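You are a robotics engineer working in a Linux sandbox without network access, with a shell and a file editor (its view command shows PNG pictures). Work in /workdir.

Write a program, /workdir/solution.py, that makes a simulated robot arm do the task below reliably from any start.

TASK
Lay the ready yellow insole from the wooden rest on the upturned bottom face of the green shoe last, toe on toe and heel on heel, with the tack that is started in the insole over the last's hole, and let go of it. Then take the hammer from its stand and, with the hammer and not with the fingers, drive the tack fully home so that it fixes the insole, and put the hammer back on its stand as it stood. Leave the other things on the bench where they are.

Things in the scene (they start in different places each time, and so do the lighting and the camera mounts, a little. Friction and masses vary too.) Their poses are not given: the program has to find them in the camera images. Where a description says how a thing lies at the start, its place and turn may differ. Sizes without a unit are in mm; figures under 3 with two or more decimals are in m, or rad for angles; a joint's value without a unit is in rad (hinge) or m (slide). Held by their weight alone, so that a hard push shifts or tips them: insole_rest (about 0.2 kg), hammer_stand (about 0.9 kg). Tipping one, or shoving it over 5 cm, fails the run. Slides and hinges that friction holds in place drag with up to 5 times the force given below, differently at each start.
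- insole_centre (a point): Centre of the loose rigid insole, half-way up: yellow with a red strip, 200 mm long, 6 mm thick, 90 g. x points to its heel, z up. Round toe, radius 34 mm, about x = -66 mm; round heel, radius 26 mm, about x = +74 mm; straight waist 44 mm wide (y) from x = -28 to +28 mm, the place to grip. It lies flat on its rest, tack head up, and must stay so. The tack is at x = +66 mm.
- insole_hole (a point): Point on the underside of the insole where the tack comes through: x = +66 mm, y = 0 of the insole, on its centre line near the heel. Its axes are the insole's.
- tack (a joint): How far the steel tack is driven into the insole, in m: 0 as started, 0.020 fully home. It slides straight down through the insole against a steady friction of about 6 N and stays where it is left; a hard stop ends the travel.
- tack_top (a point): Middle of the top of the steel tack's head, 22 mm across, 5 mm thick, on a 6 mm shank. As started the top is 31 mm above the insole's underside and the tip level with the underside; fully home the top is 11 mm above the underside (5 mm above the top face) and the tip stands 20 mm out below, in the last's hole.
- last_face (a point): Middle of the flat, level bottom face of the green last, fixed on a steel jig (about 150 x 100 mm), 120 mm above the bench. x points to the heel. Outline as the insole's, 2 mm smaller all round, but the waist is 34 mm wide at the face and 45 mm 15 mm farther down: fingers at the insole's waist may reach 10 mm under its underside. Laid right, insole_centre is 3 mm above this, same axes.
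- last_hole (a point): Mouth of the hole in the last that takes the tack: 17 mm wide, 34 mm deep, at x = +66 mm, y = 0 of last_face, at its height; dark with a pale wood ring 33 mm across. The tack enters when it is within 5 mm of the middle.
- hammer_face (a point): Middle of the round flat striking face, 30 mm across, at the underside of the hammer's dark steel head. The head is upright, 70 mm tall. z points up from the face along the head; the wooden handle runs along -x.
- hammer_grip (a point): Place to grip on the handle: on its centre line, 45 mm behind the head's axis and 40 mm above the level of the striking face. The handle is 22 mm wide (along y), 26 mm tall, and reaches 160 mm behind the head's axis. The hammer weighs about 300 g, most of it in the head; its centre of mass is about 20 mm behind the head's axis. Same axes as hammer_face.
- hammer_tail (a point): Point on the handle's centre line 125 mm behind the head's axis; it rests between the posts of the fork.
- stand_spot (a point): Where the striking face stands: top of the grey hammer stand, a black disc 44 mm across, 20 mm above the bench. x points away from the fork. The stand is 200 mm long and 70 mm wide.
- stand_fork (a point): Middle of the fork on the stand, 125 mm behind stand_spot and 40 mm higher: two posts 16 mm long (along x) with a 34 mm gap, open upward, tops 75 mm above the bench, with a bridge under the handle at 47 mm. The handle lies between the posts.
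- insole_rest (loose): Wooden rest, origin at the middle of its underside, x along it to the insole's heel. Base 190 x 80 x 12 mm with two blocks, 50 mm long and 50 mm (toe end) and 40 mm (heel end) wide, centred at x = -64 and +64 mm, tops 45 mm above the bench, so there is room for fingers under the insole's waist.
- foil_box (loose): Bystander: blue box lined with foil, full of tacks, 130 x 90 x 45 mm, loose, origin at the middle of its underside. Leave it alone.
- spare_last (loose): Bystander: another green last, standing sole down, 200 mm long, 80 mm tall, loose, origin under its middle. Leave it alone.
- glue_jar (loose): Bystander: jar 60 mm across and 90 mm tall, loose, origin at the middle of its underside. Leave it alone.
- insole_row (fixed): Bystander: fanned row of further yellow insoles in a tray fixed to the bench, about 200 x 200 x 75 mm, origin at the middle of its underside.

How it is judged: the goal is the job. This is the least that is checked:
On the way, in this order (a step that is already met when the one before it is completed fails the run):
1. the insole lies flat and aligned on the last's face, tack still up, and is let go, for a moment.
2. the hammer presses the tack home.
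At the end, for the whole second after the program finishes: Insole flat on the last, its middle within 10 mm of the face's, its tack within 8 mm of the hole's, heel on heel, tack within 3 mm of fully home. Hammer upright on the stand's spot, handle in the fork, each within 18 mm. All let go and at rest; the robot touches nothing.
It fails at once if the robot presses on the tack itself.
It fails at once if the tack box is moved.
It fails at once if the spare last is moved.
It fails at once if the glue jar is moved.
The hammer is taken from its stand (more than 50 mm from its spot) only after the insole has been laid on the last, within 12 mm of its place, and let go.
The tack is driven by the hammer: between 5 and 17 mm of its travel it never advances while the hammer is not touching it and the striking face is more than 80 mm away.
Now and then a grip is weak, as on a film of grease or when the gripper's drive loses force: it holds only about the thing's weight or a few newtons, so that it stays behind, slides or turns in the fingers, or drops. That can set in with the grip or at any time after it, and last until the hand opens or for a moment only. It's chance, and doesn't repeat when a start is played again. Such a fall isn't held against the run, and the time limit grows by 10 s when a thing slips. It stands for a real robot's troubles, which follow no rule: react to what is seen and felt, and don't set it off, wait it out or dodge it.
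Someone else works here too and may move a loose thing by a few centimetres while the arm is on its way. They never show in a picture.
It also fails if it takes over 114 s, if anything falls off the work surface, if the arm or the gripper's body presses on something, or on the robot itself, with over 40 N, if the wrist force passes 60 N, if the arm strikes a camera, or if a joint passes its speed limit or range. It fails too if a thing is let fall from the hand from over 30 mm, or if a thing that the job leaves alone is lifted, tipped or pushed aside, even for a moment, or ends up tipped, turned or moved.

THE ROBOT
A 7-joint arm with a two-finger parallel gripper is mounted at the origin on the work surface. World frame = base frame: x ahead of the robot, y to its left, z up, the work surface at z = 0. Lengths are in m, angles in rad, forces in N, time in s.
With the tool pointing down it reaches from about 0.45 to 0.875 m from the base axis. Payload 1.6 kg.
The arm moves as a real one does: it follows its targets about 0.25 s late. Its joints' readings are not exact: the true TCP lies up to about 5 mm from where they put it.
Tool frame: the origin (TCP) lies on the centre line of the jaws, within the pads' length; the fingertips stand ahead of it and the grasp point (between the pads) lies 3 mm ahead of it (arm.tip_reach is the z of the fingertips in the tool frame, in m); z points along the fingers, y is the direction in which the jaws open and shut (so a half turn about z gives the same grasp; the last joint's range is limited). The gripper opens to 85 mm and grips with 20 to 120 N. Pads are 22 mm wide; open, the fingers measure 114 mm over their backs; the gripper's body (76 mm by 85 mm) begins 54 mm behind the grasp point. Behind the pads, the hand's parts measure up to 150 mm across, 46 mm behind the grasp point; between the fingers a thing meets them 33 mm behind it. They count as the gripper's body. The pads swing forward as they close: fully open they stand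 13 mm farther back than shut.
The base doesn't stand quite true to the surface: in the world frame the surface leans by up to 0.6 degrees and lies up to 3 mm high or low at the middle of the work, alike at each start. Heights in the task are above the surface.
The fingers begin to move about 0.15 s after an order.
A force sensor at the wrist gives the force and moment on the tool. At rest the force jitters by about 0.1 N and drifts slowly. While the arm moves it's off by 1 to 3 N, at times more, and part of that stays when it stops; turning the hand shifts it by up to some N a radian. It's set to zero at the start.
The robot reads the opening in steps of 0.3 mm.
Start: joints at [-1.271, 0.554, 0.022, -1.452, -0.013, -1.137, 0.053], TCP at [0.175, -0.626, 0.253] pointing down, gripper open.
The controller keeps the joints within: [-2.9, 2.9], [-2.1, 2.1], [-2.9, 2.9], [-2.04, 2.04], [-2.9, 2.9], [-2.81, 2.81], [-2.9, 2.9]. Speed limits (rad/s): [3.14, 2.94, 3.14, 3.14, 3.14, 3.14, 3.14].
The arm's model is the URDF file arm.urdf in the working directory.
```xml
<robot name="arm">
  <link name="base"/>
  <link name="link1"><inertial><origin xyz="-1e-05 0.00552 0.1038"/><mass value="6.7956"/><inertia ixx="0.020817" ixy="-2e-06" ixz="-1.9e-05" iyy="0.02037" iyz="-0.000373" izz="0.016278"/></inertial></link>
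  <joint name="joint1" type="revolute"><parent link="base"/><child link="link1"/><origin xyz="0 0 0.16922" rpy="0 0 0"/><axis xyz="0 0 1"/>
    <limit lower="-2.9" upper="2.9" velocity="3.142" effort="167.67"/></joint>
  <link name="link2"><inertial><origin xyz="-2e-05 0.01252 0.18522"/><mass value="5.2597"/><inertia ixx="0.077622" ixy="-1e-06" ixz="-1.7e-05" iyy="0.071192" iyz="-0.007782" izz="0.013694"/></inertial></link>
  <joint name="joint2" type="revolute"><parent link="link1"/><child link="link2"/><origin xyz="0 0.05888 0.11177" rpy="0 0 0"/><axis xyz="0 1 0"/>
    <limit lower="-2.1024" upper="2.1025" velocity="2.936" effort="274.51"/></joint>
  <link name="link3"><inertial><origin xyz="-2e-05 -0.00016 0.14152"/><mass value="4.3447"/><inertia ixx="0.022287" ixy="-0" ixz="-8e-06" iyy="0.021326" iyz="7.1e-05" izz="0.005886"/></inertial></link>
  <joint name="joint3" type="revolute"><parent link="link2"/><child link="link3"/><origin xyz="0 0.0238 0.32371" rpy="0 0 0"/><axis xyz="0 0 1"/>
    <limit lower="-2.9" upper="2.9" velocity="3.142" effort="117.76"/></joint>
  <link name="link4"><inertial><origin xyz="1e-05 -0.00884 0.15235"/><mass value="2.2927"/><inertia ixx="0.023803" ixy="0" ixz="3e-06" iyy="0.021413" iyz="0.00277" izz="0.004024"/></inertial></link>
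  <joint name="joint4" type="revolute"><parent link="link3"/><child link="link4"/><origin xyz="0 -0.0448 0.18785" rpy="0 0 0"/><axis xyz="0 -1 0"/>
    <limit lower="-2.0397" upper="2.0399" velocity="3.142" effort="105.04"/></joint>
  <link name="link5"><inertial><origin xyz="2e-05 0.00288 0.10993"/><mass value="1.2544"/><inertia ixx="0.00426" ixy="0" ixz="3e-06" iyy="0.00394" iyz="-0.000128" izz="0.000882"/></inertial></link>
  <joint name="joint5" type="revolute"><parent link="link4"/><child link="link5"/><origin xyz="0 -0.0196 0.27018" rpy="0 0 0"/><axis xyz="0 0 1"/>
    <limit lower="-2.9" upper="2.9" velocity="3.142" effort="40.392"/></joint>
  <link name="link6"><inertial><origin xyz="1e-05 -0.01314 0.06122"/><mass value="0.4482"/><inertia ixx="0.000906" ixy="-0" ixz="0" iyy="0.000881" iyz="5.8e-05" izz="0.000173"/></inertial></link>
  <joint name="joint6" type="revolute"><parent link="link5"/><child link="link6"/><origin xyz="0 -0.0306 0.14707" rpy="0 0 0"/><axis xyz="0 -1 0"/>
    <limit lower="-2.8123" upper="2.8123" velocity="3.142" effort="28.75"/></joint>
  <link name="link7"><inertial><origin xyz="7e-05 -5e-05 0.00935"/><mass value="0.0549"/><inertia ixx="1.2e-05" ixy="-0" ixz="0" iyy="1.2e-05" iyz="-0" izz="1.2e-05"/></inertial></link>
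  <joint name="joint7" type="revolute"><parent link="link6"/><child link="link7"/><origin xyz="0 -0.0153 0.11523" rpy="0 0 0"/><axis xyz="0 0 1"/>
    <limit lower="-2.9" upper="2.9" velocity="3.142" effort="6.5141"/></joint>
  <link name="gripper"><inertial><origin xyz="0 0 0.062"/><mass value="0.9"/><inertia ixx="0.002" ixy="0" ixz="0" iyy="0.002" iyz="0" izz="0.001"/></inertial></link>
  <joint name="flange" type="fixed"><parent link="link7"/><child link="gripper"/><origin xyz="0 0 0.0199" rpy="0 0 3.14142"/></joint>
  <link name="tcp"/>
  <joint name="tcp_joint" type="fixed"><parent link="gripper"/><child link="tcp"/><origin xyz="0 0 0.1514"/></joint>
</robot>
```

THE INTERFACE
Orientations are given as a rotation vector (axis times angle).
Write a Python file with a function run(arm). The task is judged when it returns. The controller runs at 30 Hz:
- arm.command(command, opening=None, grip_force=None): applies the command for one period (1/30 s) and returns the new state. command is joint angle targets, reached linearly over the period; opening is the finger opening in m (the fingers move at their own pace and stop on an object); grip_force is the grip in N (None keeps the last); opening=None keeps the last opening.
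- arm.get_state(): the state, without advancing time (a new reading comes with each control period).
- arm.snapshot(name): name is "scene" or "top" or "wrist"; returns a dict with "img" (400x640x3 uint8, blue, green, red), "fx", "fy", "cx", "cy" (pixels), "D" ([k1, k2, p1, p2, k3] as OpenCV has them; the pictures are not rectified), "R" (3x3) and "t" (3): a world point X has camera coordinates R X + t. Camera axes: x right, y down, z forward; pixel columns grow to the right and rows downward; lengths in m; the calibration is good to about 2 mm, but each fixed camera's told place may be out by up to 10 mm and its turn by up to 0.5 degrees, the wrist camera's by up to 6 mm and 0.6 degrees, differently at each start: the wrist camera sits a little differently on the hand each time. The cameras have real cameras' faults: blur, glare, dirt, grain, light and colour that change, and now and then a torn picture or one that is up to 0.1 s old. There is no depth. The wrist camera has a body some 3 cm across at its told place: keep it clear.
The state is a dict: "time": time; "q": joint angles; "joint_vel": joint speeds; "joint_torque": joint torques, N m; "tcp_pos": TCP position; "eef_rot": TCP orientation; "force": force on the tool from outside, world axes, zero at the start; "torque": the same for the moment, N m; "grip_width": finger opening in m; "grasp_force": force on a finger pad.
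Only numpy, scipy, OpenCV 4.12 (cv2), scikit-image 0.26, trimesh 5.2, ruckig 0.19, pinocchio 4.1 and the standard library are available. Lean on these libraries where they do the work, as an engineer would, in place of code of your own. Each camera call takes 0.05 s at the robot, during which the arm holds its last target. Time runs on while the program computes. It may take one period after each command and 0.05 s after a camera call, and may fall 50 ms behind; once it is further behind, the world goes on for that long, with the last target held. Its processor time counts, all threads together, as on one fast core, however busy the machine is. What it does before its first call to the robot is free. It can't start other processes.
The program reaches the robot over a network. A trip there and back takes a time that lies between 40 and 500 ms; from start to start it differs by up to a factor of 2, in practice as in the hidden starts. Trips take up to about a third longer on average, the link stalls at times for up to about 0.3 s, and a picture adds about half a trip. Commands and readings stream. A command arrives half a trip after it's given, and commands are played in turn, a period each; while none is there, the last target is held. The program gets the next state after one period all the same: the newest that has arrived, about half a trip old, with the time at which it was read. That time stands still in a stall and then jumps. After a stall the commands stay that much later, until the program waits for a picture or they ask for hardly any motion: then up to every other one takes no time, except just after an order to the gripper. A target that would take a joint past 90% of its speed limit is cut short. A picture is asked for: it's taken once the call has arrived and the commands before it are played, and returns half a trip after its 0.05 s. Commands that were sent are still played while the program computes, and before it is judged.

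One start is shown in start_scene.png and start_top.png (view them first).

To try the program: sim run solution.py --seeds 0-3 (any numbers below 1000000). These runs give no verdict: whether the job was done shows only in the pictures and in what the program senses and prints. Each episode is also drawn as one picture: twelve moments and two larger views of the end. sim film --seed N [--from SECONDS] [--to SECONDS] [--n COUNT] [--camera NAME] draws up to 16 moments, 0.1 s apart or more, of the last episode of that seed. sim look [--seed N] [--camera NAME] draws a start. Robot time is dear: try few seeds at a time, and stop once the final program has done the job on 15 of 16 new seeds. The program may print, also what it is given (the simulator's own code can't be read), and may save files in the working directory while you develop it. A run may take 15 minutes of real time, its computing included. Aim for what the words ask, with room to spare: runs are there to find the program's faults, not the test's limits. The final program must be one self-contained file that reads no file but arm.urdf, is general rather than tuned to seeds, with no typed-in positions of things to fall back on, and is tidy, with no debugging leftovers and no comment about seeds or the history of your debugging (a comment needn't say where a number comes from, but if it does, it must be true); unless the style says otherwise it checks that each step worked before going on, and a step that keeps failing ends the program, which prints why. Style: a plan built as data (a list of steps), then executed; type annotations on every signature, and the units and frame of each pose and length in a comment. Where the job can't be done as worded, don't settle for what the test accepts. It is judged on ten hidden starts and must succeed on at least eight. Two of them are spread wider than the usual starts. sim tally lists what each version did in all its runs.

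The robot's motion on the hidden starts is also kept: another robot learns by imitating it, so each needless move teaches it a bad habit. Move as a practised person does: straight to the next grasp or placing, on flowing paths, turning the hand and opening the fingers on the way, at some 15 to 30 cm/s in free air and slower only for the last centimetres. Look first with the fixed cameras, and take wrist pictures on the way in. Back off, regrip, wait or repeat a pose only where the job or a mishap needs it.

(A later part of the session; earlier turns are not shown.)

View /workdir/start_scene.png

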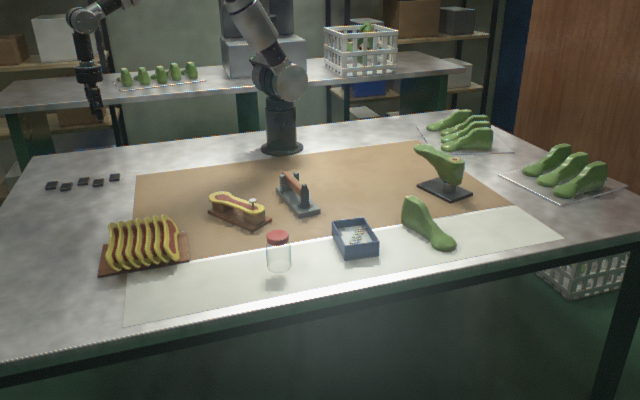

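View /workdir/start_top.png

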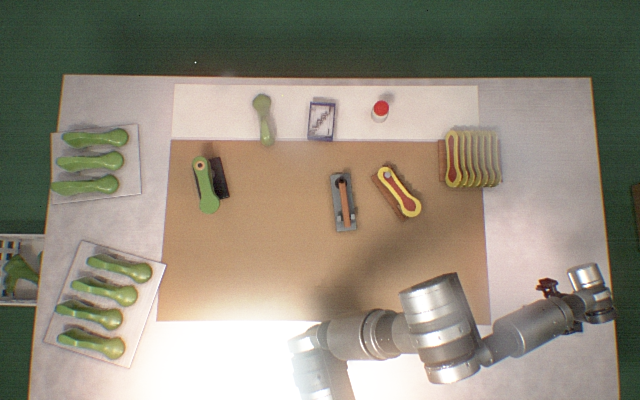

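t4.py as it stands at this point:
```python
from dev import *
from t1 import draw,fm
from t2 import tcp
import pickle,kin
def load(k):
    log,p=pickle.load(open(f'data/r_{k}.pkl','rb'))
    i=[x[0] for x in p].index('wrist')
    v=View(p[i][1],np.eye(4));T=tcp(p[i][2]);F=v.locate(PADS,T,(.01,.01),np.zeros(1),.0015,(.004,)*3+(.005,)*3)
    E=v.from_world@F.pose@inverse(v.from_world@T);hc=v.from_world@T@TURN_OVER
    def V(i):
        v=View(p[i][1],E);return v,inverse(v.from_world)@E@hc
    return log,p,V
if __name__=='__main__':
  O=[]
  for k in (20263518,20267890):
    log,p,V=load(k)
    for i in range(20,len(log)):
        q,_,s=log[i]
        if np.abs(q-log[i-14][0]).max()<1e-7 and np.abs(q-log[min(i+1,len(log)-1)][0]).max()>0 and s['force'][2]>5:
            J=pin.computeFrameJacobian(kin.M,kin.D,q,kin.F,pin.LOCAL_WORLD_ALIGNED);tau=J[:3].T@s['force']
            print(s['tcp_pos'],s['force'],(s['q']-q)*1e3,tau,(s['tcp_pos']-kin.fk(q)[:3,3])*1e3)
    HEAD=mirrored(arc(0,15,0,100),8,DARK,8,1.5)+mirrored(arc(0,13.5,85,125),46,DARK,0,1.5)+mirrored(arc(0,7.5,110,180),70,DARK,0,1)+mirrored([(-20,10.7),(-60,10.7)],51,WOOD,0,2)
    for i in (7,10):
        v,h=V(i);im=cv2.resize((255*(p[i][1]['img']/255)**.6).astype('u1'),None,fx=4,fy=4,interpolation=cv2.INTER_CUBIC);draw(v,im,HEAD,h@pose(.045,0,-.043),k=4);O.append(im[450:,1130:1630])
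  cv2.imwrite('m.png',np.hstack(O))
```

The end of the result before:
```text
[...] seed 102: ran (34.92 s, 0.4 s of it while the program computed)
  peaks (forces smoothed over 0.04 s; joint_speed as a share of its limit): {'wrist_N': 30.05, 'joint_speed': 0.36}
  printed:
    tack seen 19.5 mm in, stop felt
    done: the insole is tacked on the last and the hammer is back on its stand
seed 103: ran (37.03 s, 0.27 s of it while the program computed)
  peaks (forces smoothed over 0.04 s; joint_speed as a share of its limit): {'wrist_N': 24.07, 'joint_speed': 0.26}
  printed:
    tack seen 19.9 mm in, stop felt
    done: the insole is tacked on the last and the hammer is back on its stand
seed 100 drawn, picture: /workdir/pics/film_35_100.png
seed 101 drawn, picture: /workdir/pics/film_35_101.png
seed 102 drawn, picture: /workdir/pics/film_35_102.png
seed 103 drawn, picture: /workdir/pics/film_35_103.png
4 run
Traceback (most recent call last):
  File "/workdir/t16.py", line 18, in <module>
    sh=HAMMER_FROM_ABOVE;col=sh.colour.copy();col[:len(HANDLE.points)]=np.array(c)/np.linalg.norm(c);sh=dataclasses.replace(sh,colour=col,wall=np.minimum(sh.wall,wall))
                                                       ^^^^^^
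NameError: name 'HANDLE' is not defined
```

```bash
cd /workdir; sim run solution.py --seeds 104-109 | grep -v drawn
```

```text
seed 104: ran (30.66 s, 0.3 s of it while the program computed)
  peaks (forces smoothed over 0.04 s; joint_speed as a share of its limit): {'wrist_N': 22.73, 'joint_speed': 0.28}
  printed:
    tack seen 18.0 mm in, stop felt
    done: the insole is tacked on the last and the hammer is back on its stand
seed 105: ran (37.22 s, 0.3 s of it while the program computed)
  peaks (forces smoothed over 0.04 s; joint_speed as a share of its limit): {'wrist_N': 29.54, 'joint_speed': 0.34}
  printed:
    tack seen 19.3 mm in, stop felt
    done: the insole is tacked on the last and the hammer is back on its stand
seed 106: ran (37.83 s, 0.31 s of it while the program computed)
  peaks (forces smoothed over 0.04 s; joint_speed as a share of its limit): {'wrist_N': 23.05, 'joint_speed': 0.36}
  printed:
    tack seen 18.9 mm in, stop felt
    done: the insole is tacked on the last and the hammer is back on its stand
seed 107: ran (32.54 s, 0.3 s of it while the program computed)
  peaks (forces smoothed over 0.04 s; joint_speed as a share of its limit): {'wrist_N': 34.7, 'joint_speed': 0.37}
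  printed:
    tack seen 19.3 mm in, stop felt
    done: the insole is tacked on the last and the hammer is back on its stand
seed 108: ran (35.31 s, 0.29 s of it while the program computed)
  peaks (forces smoothed over 0.04 s; joint_speed as a share of its limit): {'wrist_N': 23.3, 'joint_speed': 0.34}
  printed:
    tack seen 19.2 mm in, stop felt
    done: the insole is tacked on the last and the hammer is back on its stand
seed 109: ran (38.91 s, 0.25 s of it while the program computed)
  peaks (forces smoothed over 0.04 s; joint_speed as a share of its limit): {'wrist_N': 27.02, 'joint_speed': 0.22}
  printed:
    tack seen 19.1 mm in, stop felt
    done: the insole is tacked on the last and the hammer is back on its stand
6 run
```

```bash
cd /workdir; sim run solution.py --seeds 110-115 | grep -v drawn; python -c "
import cv2,glob,numpy as np
I=[]
for s in range(100,116):
    im=cv2.imread(glob.glob(f'pics/film_*_{s}.png')[0])[675:];o=np.hstack([cv2.resize(im[:,:600],(300,225)),cv2.resize(im[130:355,730:1090],(360,225))]);I.append(cv2.putText(o,str(s),(5,40),0,.7,(0,0,255),2))
I+=[I[0]*0]*2
cv2.imwrite('m.png',np.vstack([np.hstack(I[i:i+3]) for i in range(0,18,3)]))"
```

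View /workdir/m.png

```text
seed 110: ran (36.55 s, 0.32 s of it while the program computed)
  peaks (forces smoothed over 0.04 s; joint_speed as a share of its limit): {'wrist_N': 20.56, 'joint_speed': 0.23}
  printed:
    tack seen 17.0 mm in, stop felt
    done: the insole is tacked on the last and the hammer is back on its stand
seed 111: ran (35.94 s, 0.31 s of it while the program computed)
  peaks (forces smoothed over 0.04 s; joint_speed as a share of its limit): {'wrist_N': 23.98, 'joint_speed': 0.16}
  printed:
    tack seen 19.8 mm in, stop felt
    done: the insole is tacked on the last and the hammer is back on its stand
seed 112: ran (29.82 s, 0.33 s of it while the program computed)
  peaks (forces smoothed over 0.04 s; joint_speed as a share of its limit): {'wrist_N': 24.27, 'joint_speed': 0.38}
  printed:
    tack seen 18.4 mm in, stop felt
    done: the insole is tacked on the last and the hammer is back on its stand
seed 113: ran (35.69 s, 0.33 s of it while the program computed)
  peaks (forces smoothed over 0.04 s; joint_speed as a share of its limit): {'wrist_N': 21.43, 'joint_speed': 0.27}
  printed:
    tack seen 19.2 mm in, stop felt
    done: the insole is tacked on the last and the hammer is back on its stand
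seed 114: ran (38.53 s, 0.27 s of it while the program computed)
  peaks (forces smoothed over 0.04 s; joint_speed as a share of its limit): {'wrist_N': 28.74, 'joint_speed': 0.36}
  printed:
    7.5 s, lay the insole: the insole slipped from the fingers
    tack seen 19.7 mm in, stop felt
    done: the insole is tacked on the last and the hammer is back on its stand
seed 115: ran (32.87 s, 0.39 s of it while the program computed)
  peaks (forces smoothed over 0.04 s; joint_speed as a share of its limit): {'wrist_N': 26.15, 'joint_speed': 0.23}
  printed:
    tack seen 18.1 mm in, stop felt
    done: the insole is tacked on the last and the hammer is back on its stand
6 run
```

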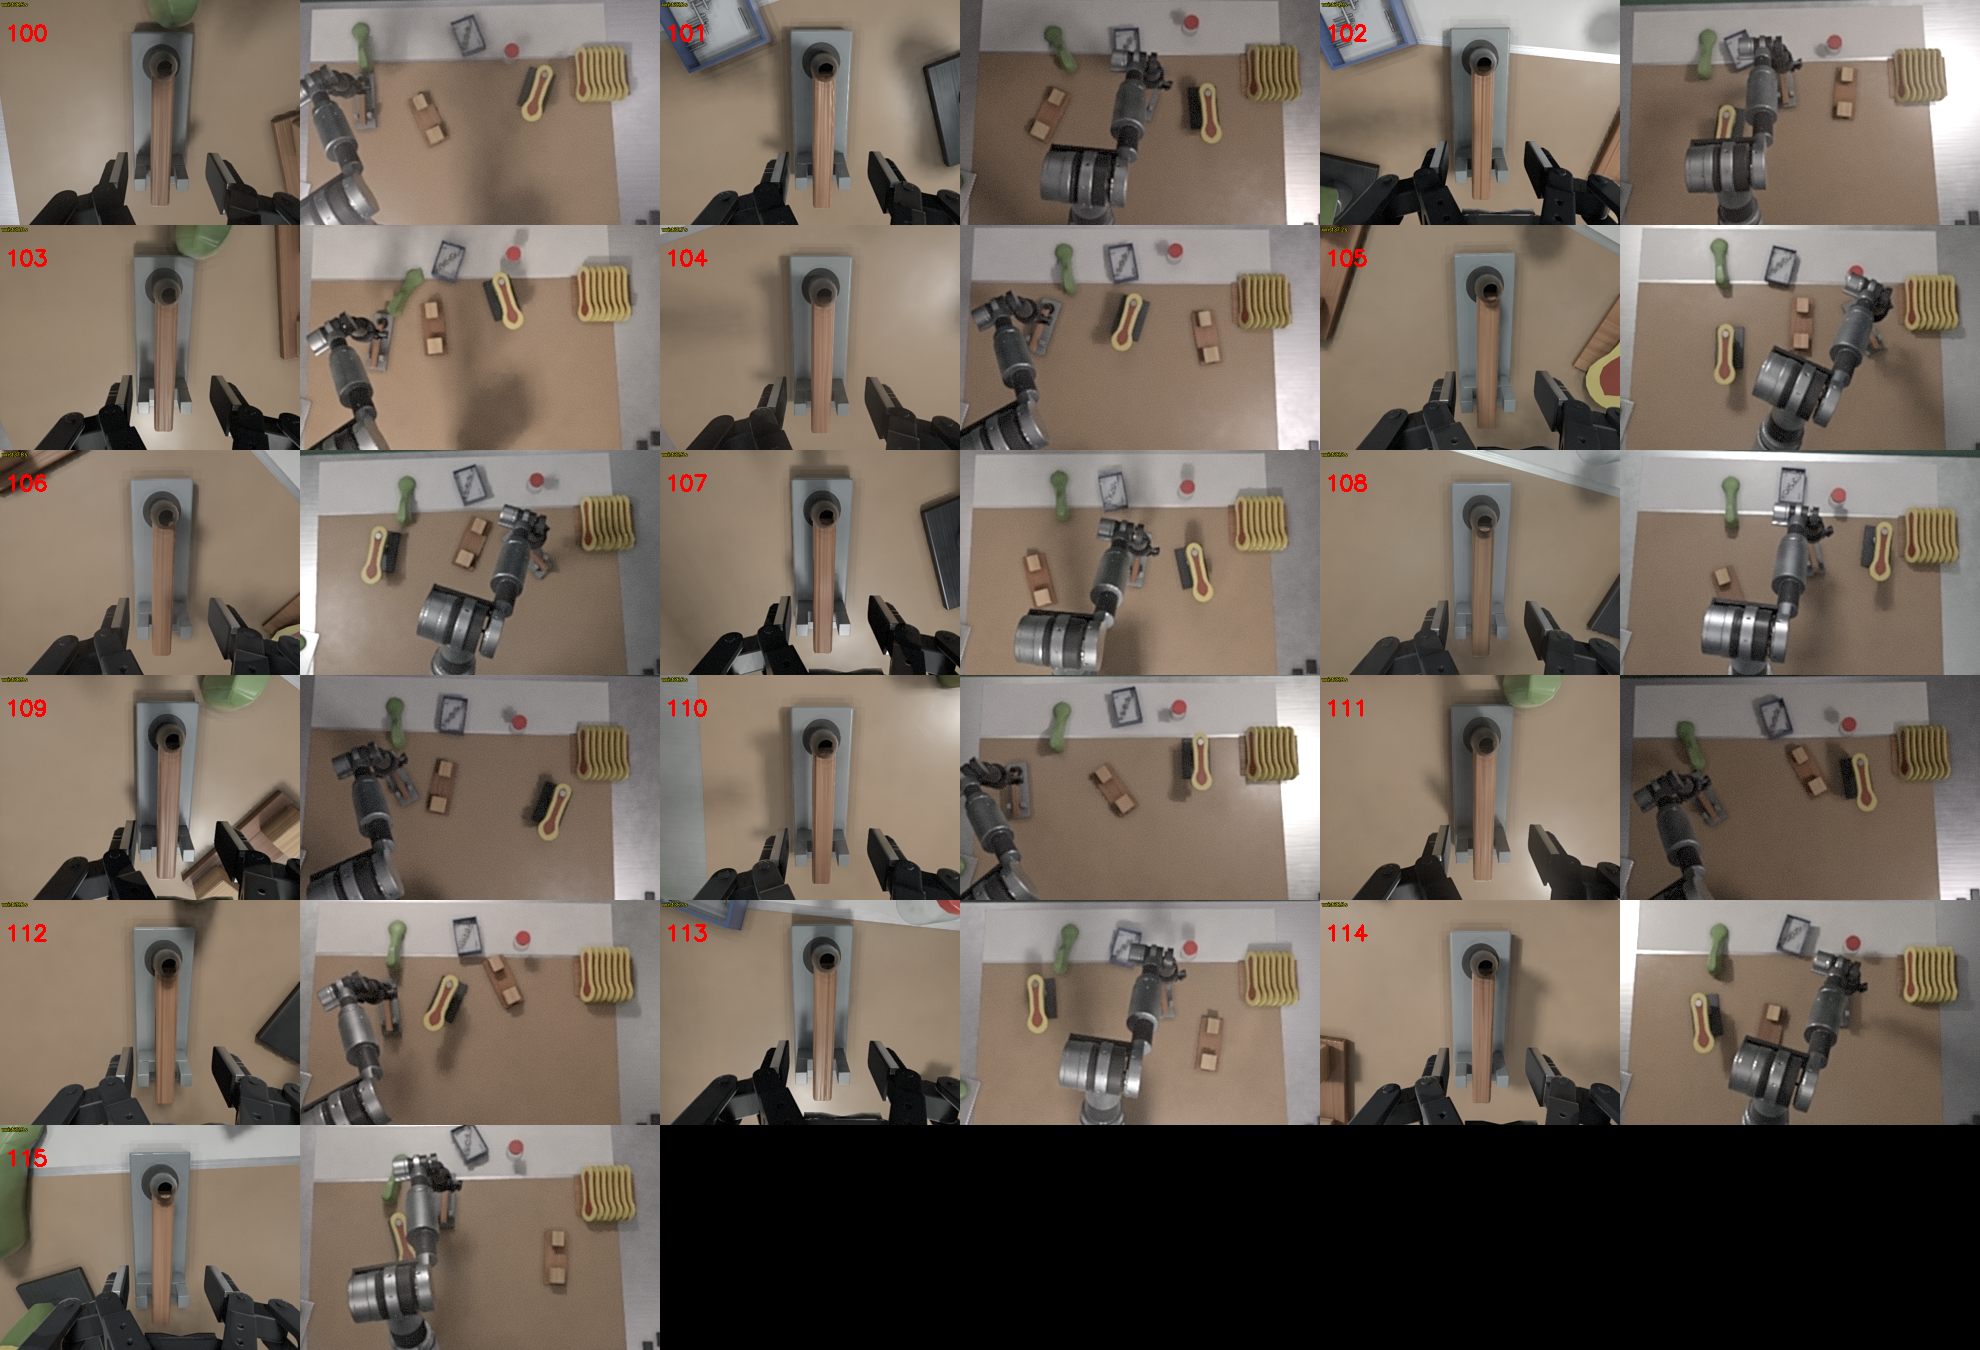

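```bash
cd /workdir; sim run dev.py --seeds 110 | tee o.txt | grep -E "tack|press|last|rec"; k=$(grep -o 'rec [0-9]*' o.txt | cut -d' ' -f2); cat > t17.py <<'E'
from t4 import *
import sys,glob
O=[]
for f in sorted(glob.glob('data/r_*')):
    k=f[7:-4];log,p,V=load(k)
    ii=[j for j,x in enumerate(p) if .018<x[2]['grip_width']<.024]
    if len(ii) not in(2,3):continue
    seg=[s for _,_,s in log[p[ii[0]][3]:p[ii[1]][3]] if s['force'][2]>1.5]
    z=[s['tcp_pos'][2] for s in seg];n=int(np.argmin(z));travel=1e3*(z[0]-z[n])
    v,h=V(ii[0]-2);I=levelled(nearby(INSOLE+TACK_UP,levelled(h)@pose(z=-.012))(v).pose);D=[]
    for j in ii[:2]:
        v,h=V(j);F=nearby(INSOLE_BUT_TOE,I,SLID)(v)
        for sh in (TACK_UP,disc(66,10.8,28,(1,.6,0),0),disc(66,10.8,28,(1,0,-.3),0),disc(66,10.8,28,(1,0,0),0)):
            H=max((v.refine(sh,F.pose@pose(z=-d),(2e-4,2e-4,.01,1e-3,1e-3,1e-3),(6,4,3)) for d in np.linspace(0,.02,5)),key=lambda f:f.support);D.append(-(inverse(F.pose)@H.pose)[2,3]*1e3)
            if k==sys.argv[1] and sh is TACK_UP:
                im=cv2.resize(p[j][1]['img'],None,fx=6,fy=6,interpolation=cv2.INTER_CUBIC);draw(v,im,sh,H.pose,k=6);draw(v,im,INSOLE_BUT_TOE,F.pose,k=6);u=(v.project(apply(F.pose,TACK_FOOT))*6).astype(int);O.append(im[max(u[1]-400,0):,u[0]-400:u[0]+400][:800])
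    print(k,f'felt travel {travel:.1f} plateau {np.median([s["force"][2] for s in seg]):.1f} peak {max(s["force"][2] for s in seg):.1f}',np.round(D,1))
cv2.imwrite('m.png',np.hstack(O))
E
python t17.py $k
```

View /workdir/m.png

```text
      . on last 0.3 -0.0 3.5 -0.1 0.0 0.1
      . 21.7 see_tack ('596.9 -247.1 123.8 -0.1 -0.0 0.5', 0.76)
      . on last 1.2 0.0 3.6 -0.1 -0.0 0.4
      . press end -2.0 cmd -6.8 F 16.1
      . 27.8 see_tack ('597.0 -247.1 123.8 -0.1 -0.0 0.2', 0.85)
    tack seen 18.7 mm in, stop felt
    done: the insole is tacked on the last and the hammer is back on its stand
    rec 21790140 weak at []
20966186 felt travel 20.8 plateau 8.9 peak 25.3 [-0.9  0.2  0.2  0.3 18.9 20.4 19.8 20. ]
20966264 felt travel 20.7 plateau 9.5 peak 23.3 [-0.5  2.6  2.2  2.6 19.2 21.1 20.3 20.6]
20966833 felt travel 20.7 plateau 8.8 peak 21.0 [ 0.1  2.7  2.3  2.5 19.8 21.7 20.3 21.6]
20968051 felt travel 20.6 plateau 9.4 peak 22.0 [ 0.4  2.9  2.5  2.3 17.2 21.3 19.8 21.3]
21135691 felt travel 19.7 plateau 4.3 peak 25.7 [ 1.2  2.   1.8  1.9 19.6 21.5 21.4 21.6]
21135986 felt travel 20.7 plateau 9.0 peak 21.4 [ 0.3  1.7  2.6  1.9 19.8 21.3 21.4 21.4]
21140462 felt travel 20.4 plateau 8.6 peak 21.6 [-0.   1.   1.   1.2 19.5 20.7 20.9 21. ]
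21790140 felt travel 20.6 plateau 8.7 peak 20.3 [-0.6 -0.1  0.1 -0.2 18.7 20.  20.1 19.9]
```

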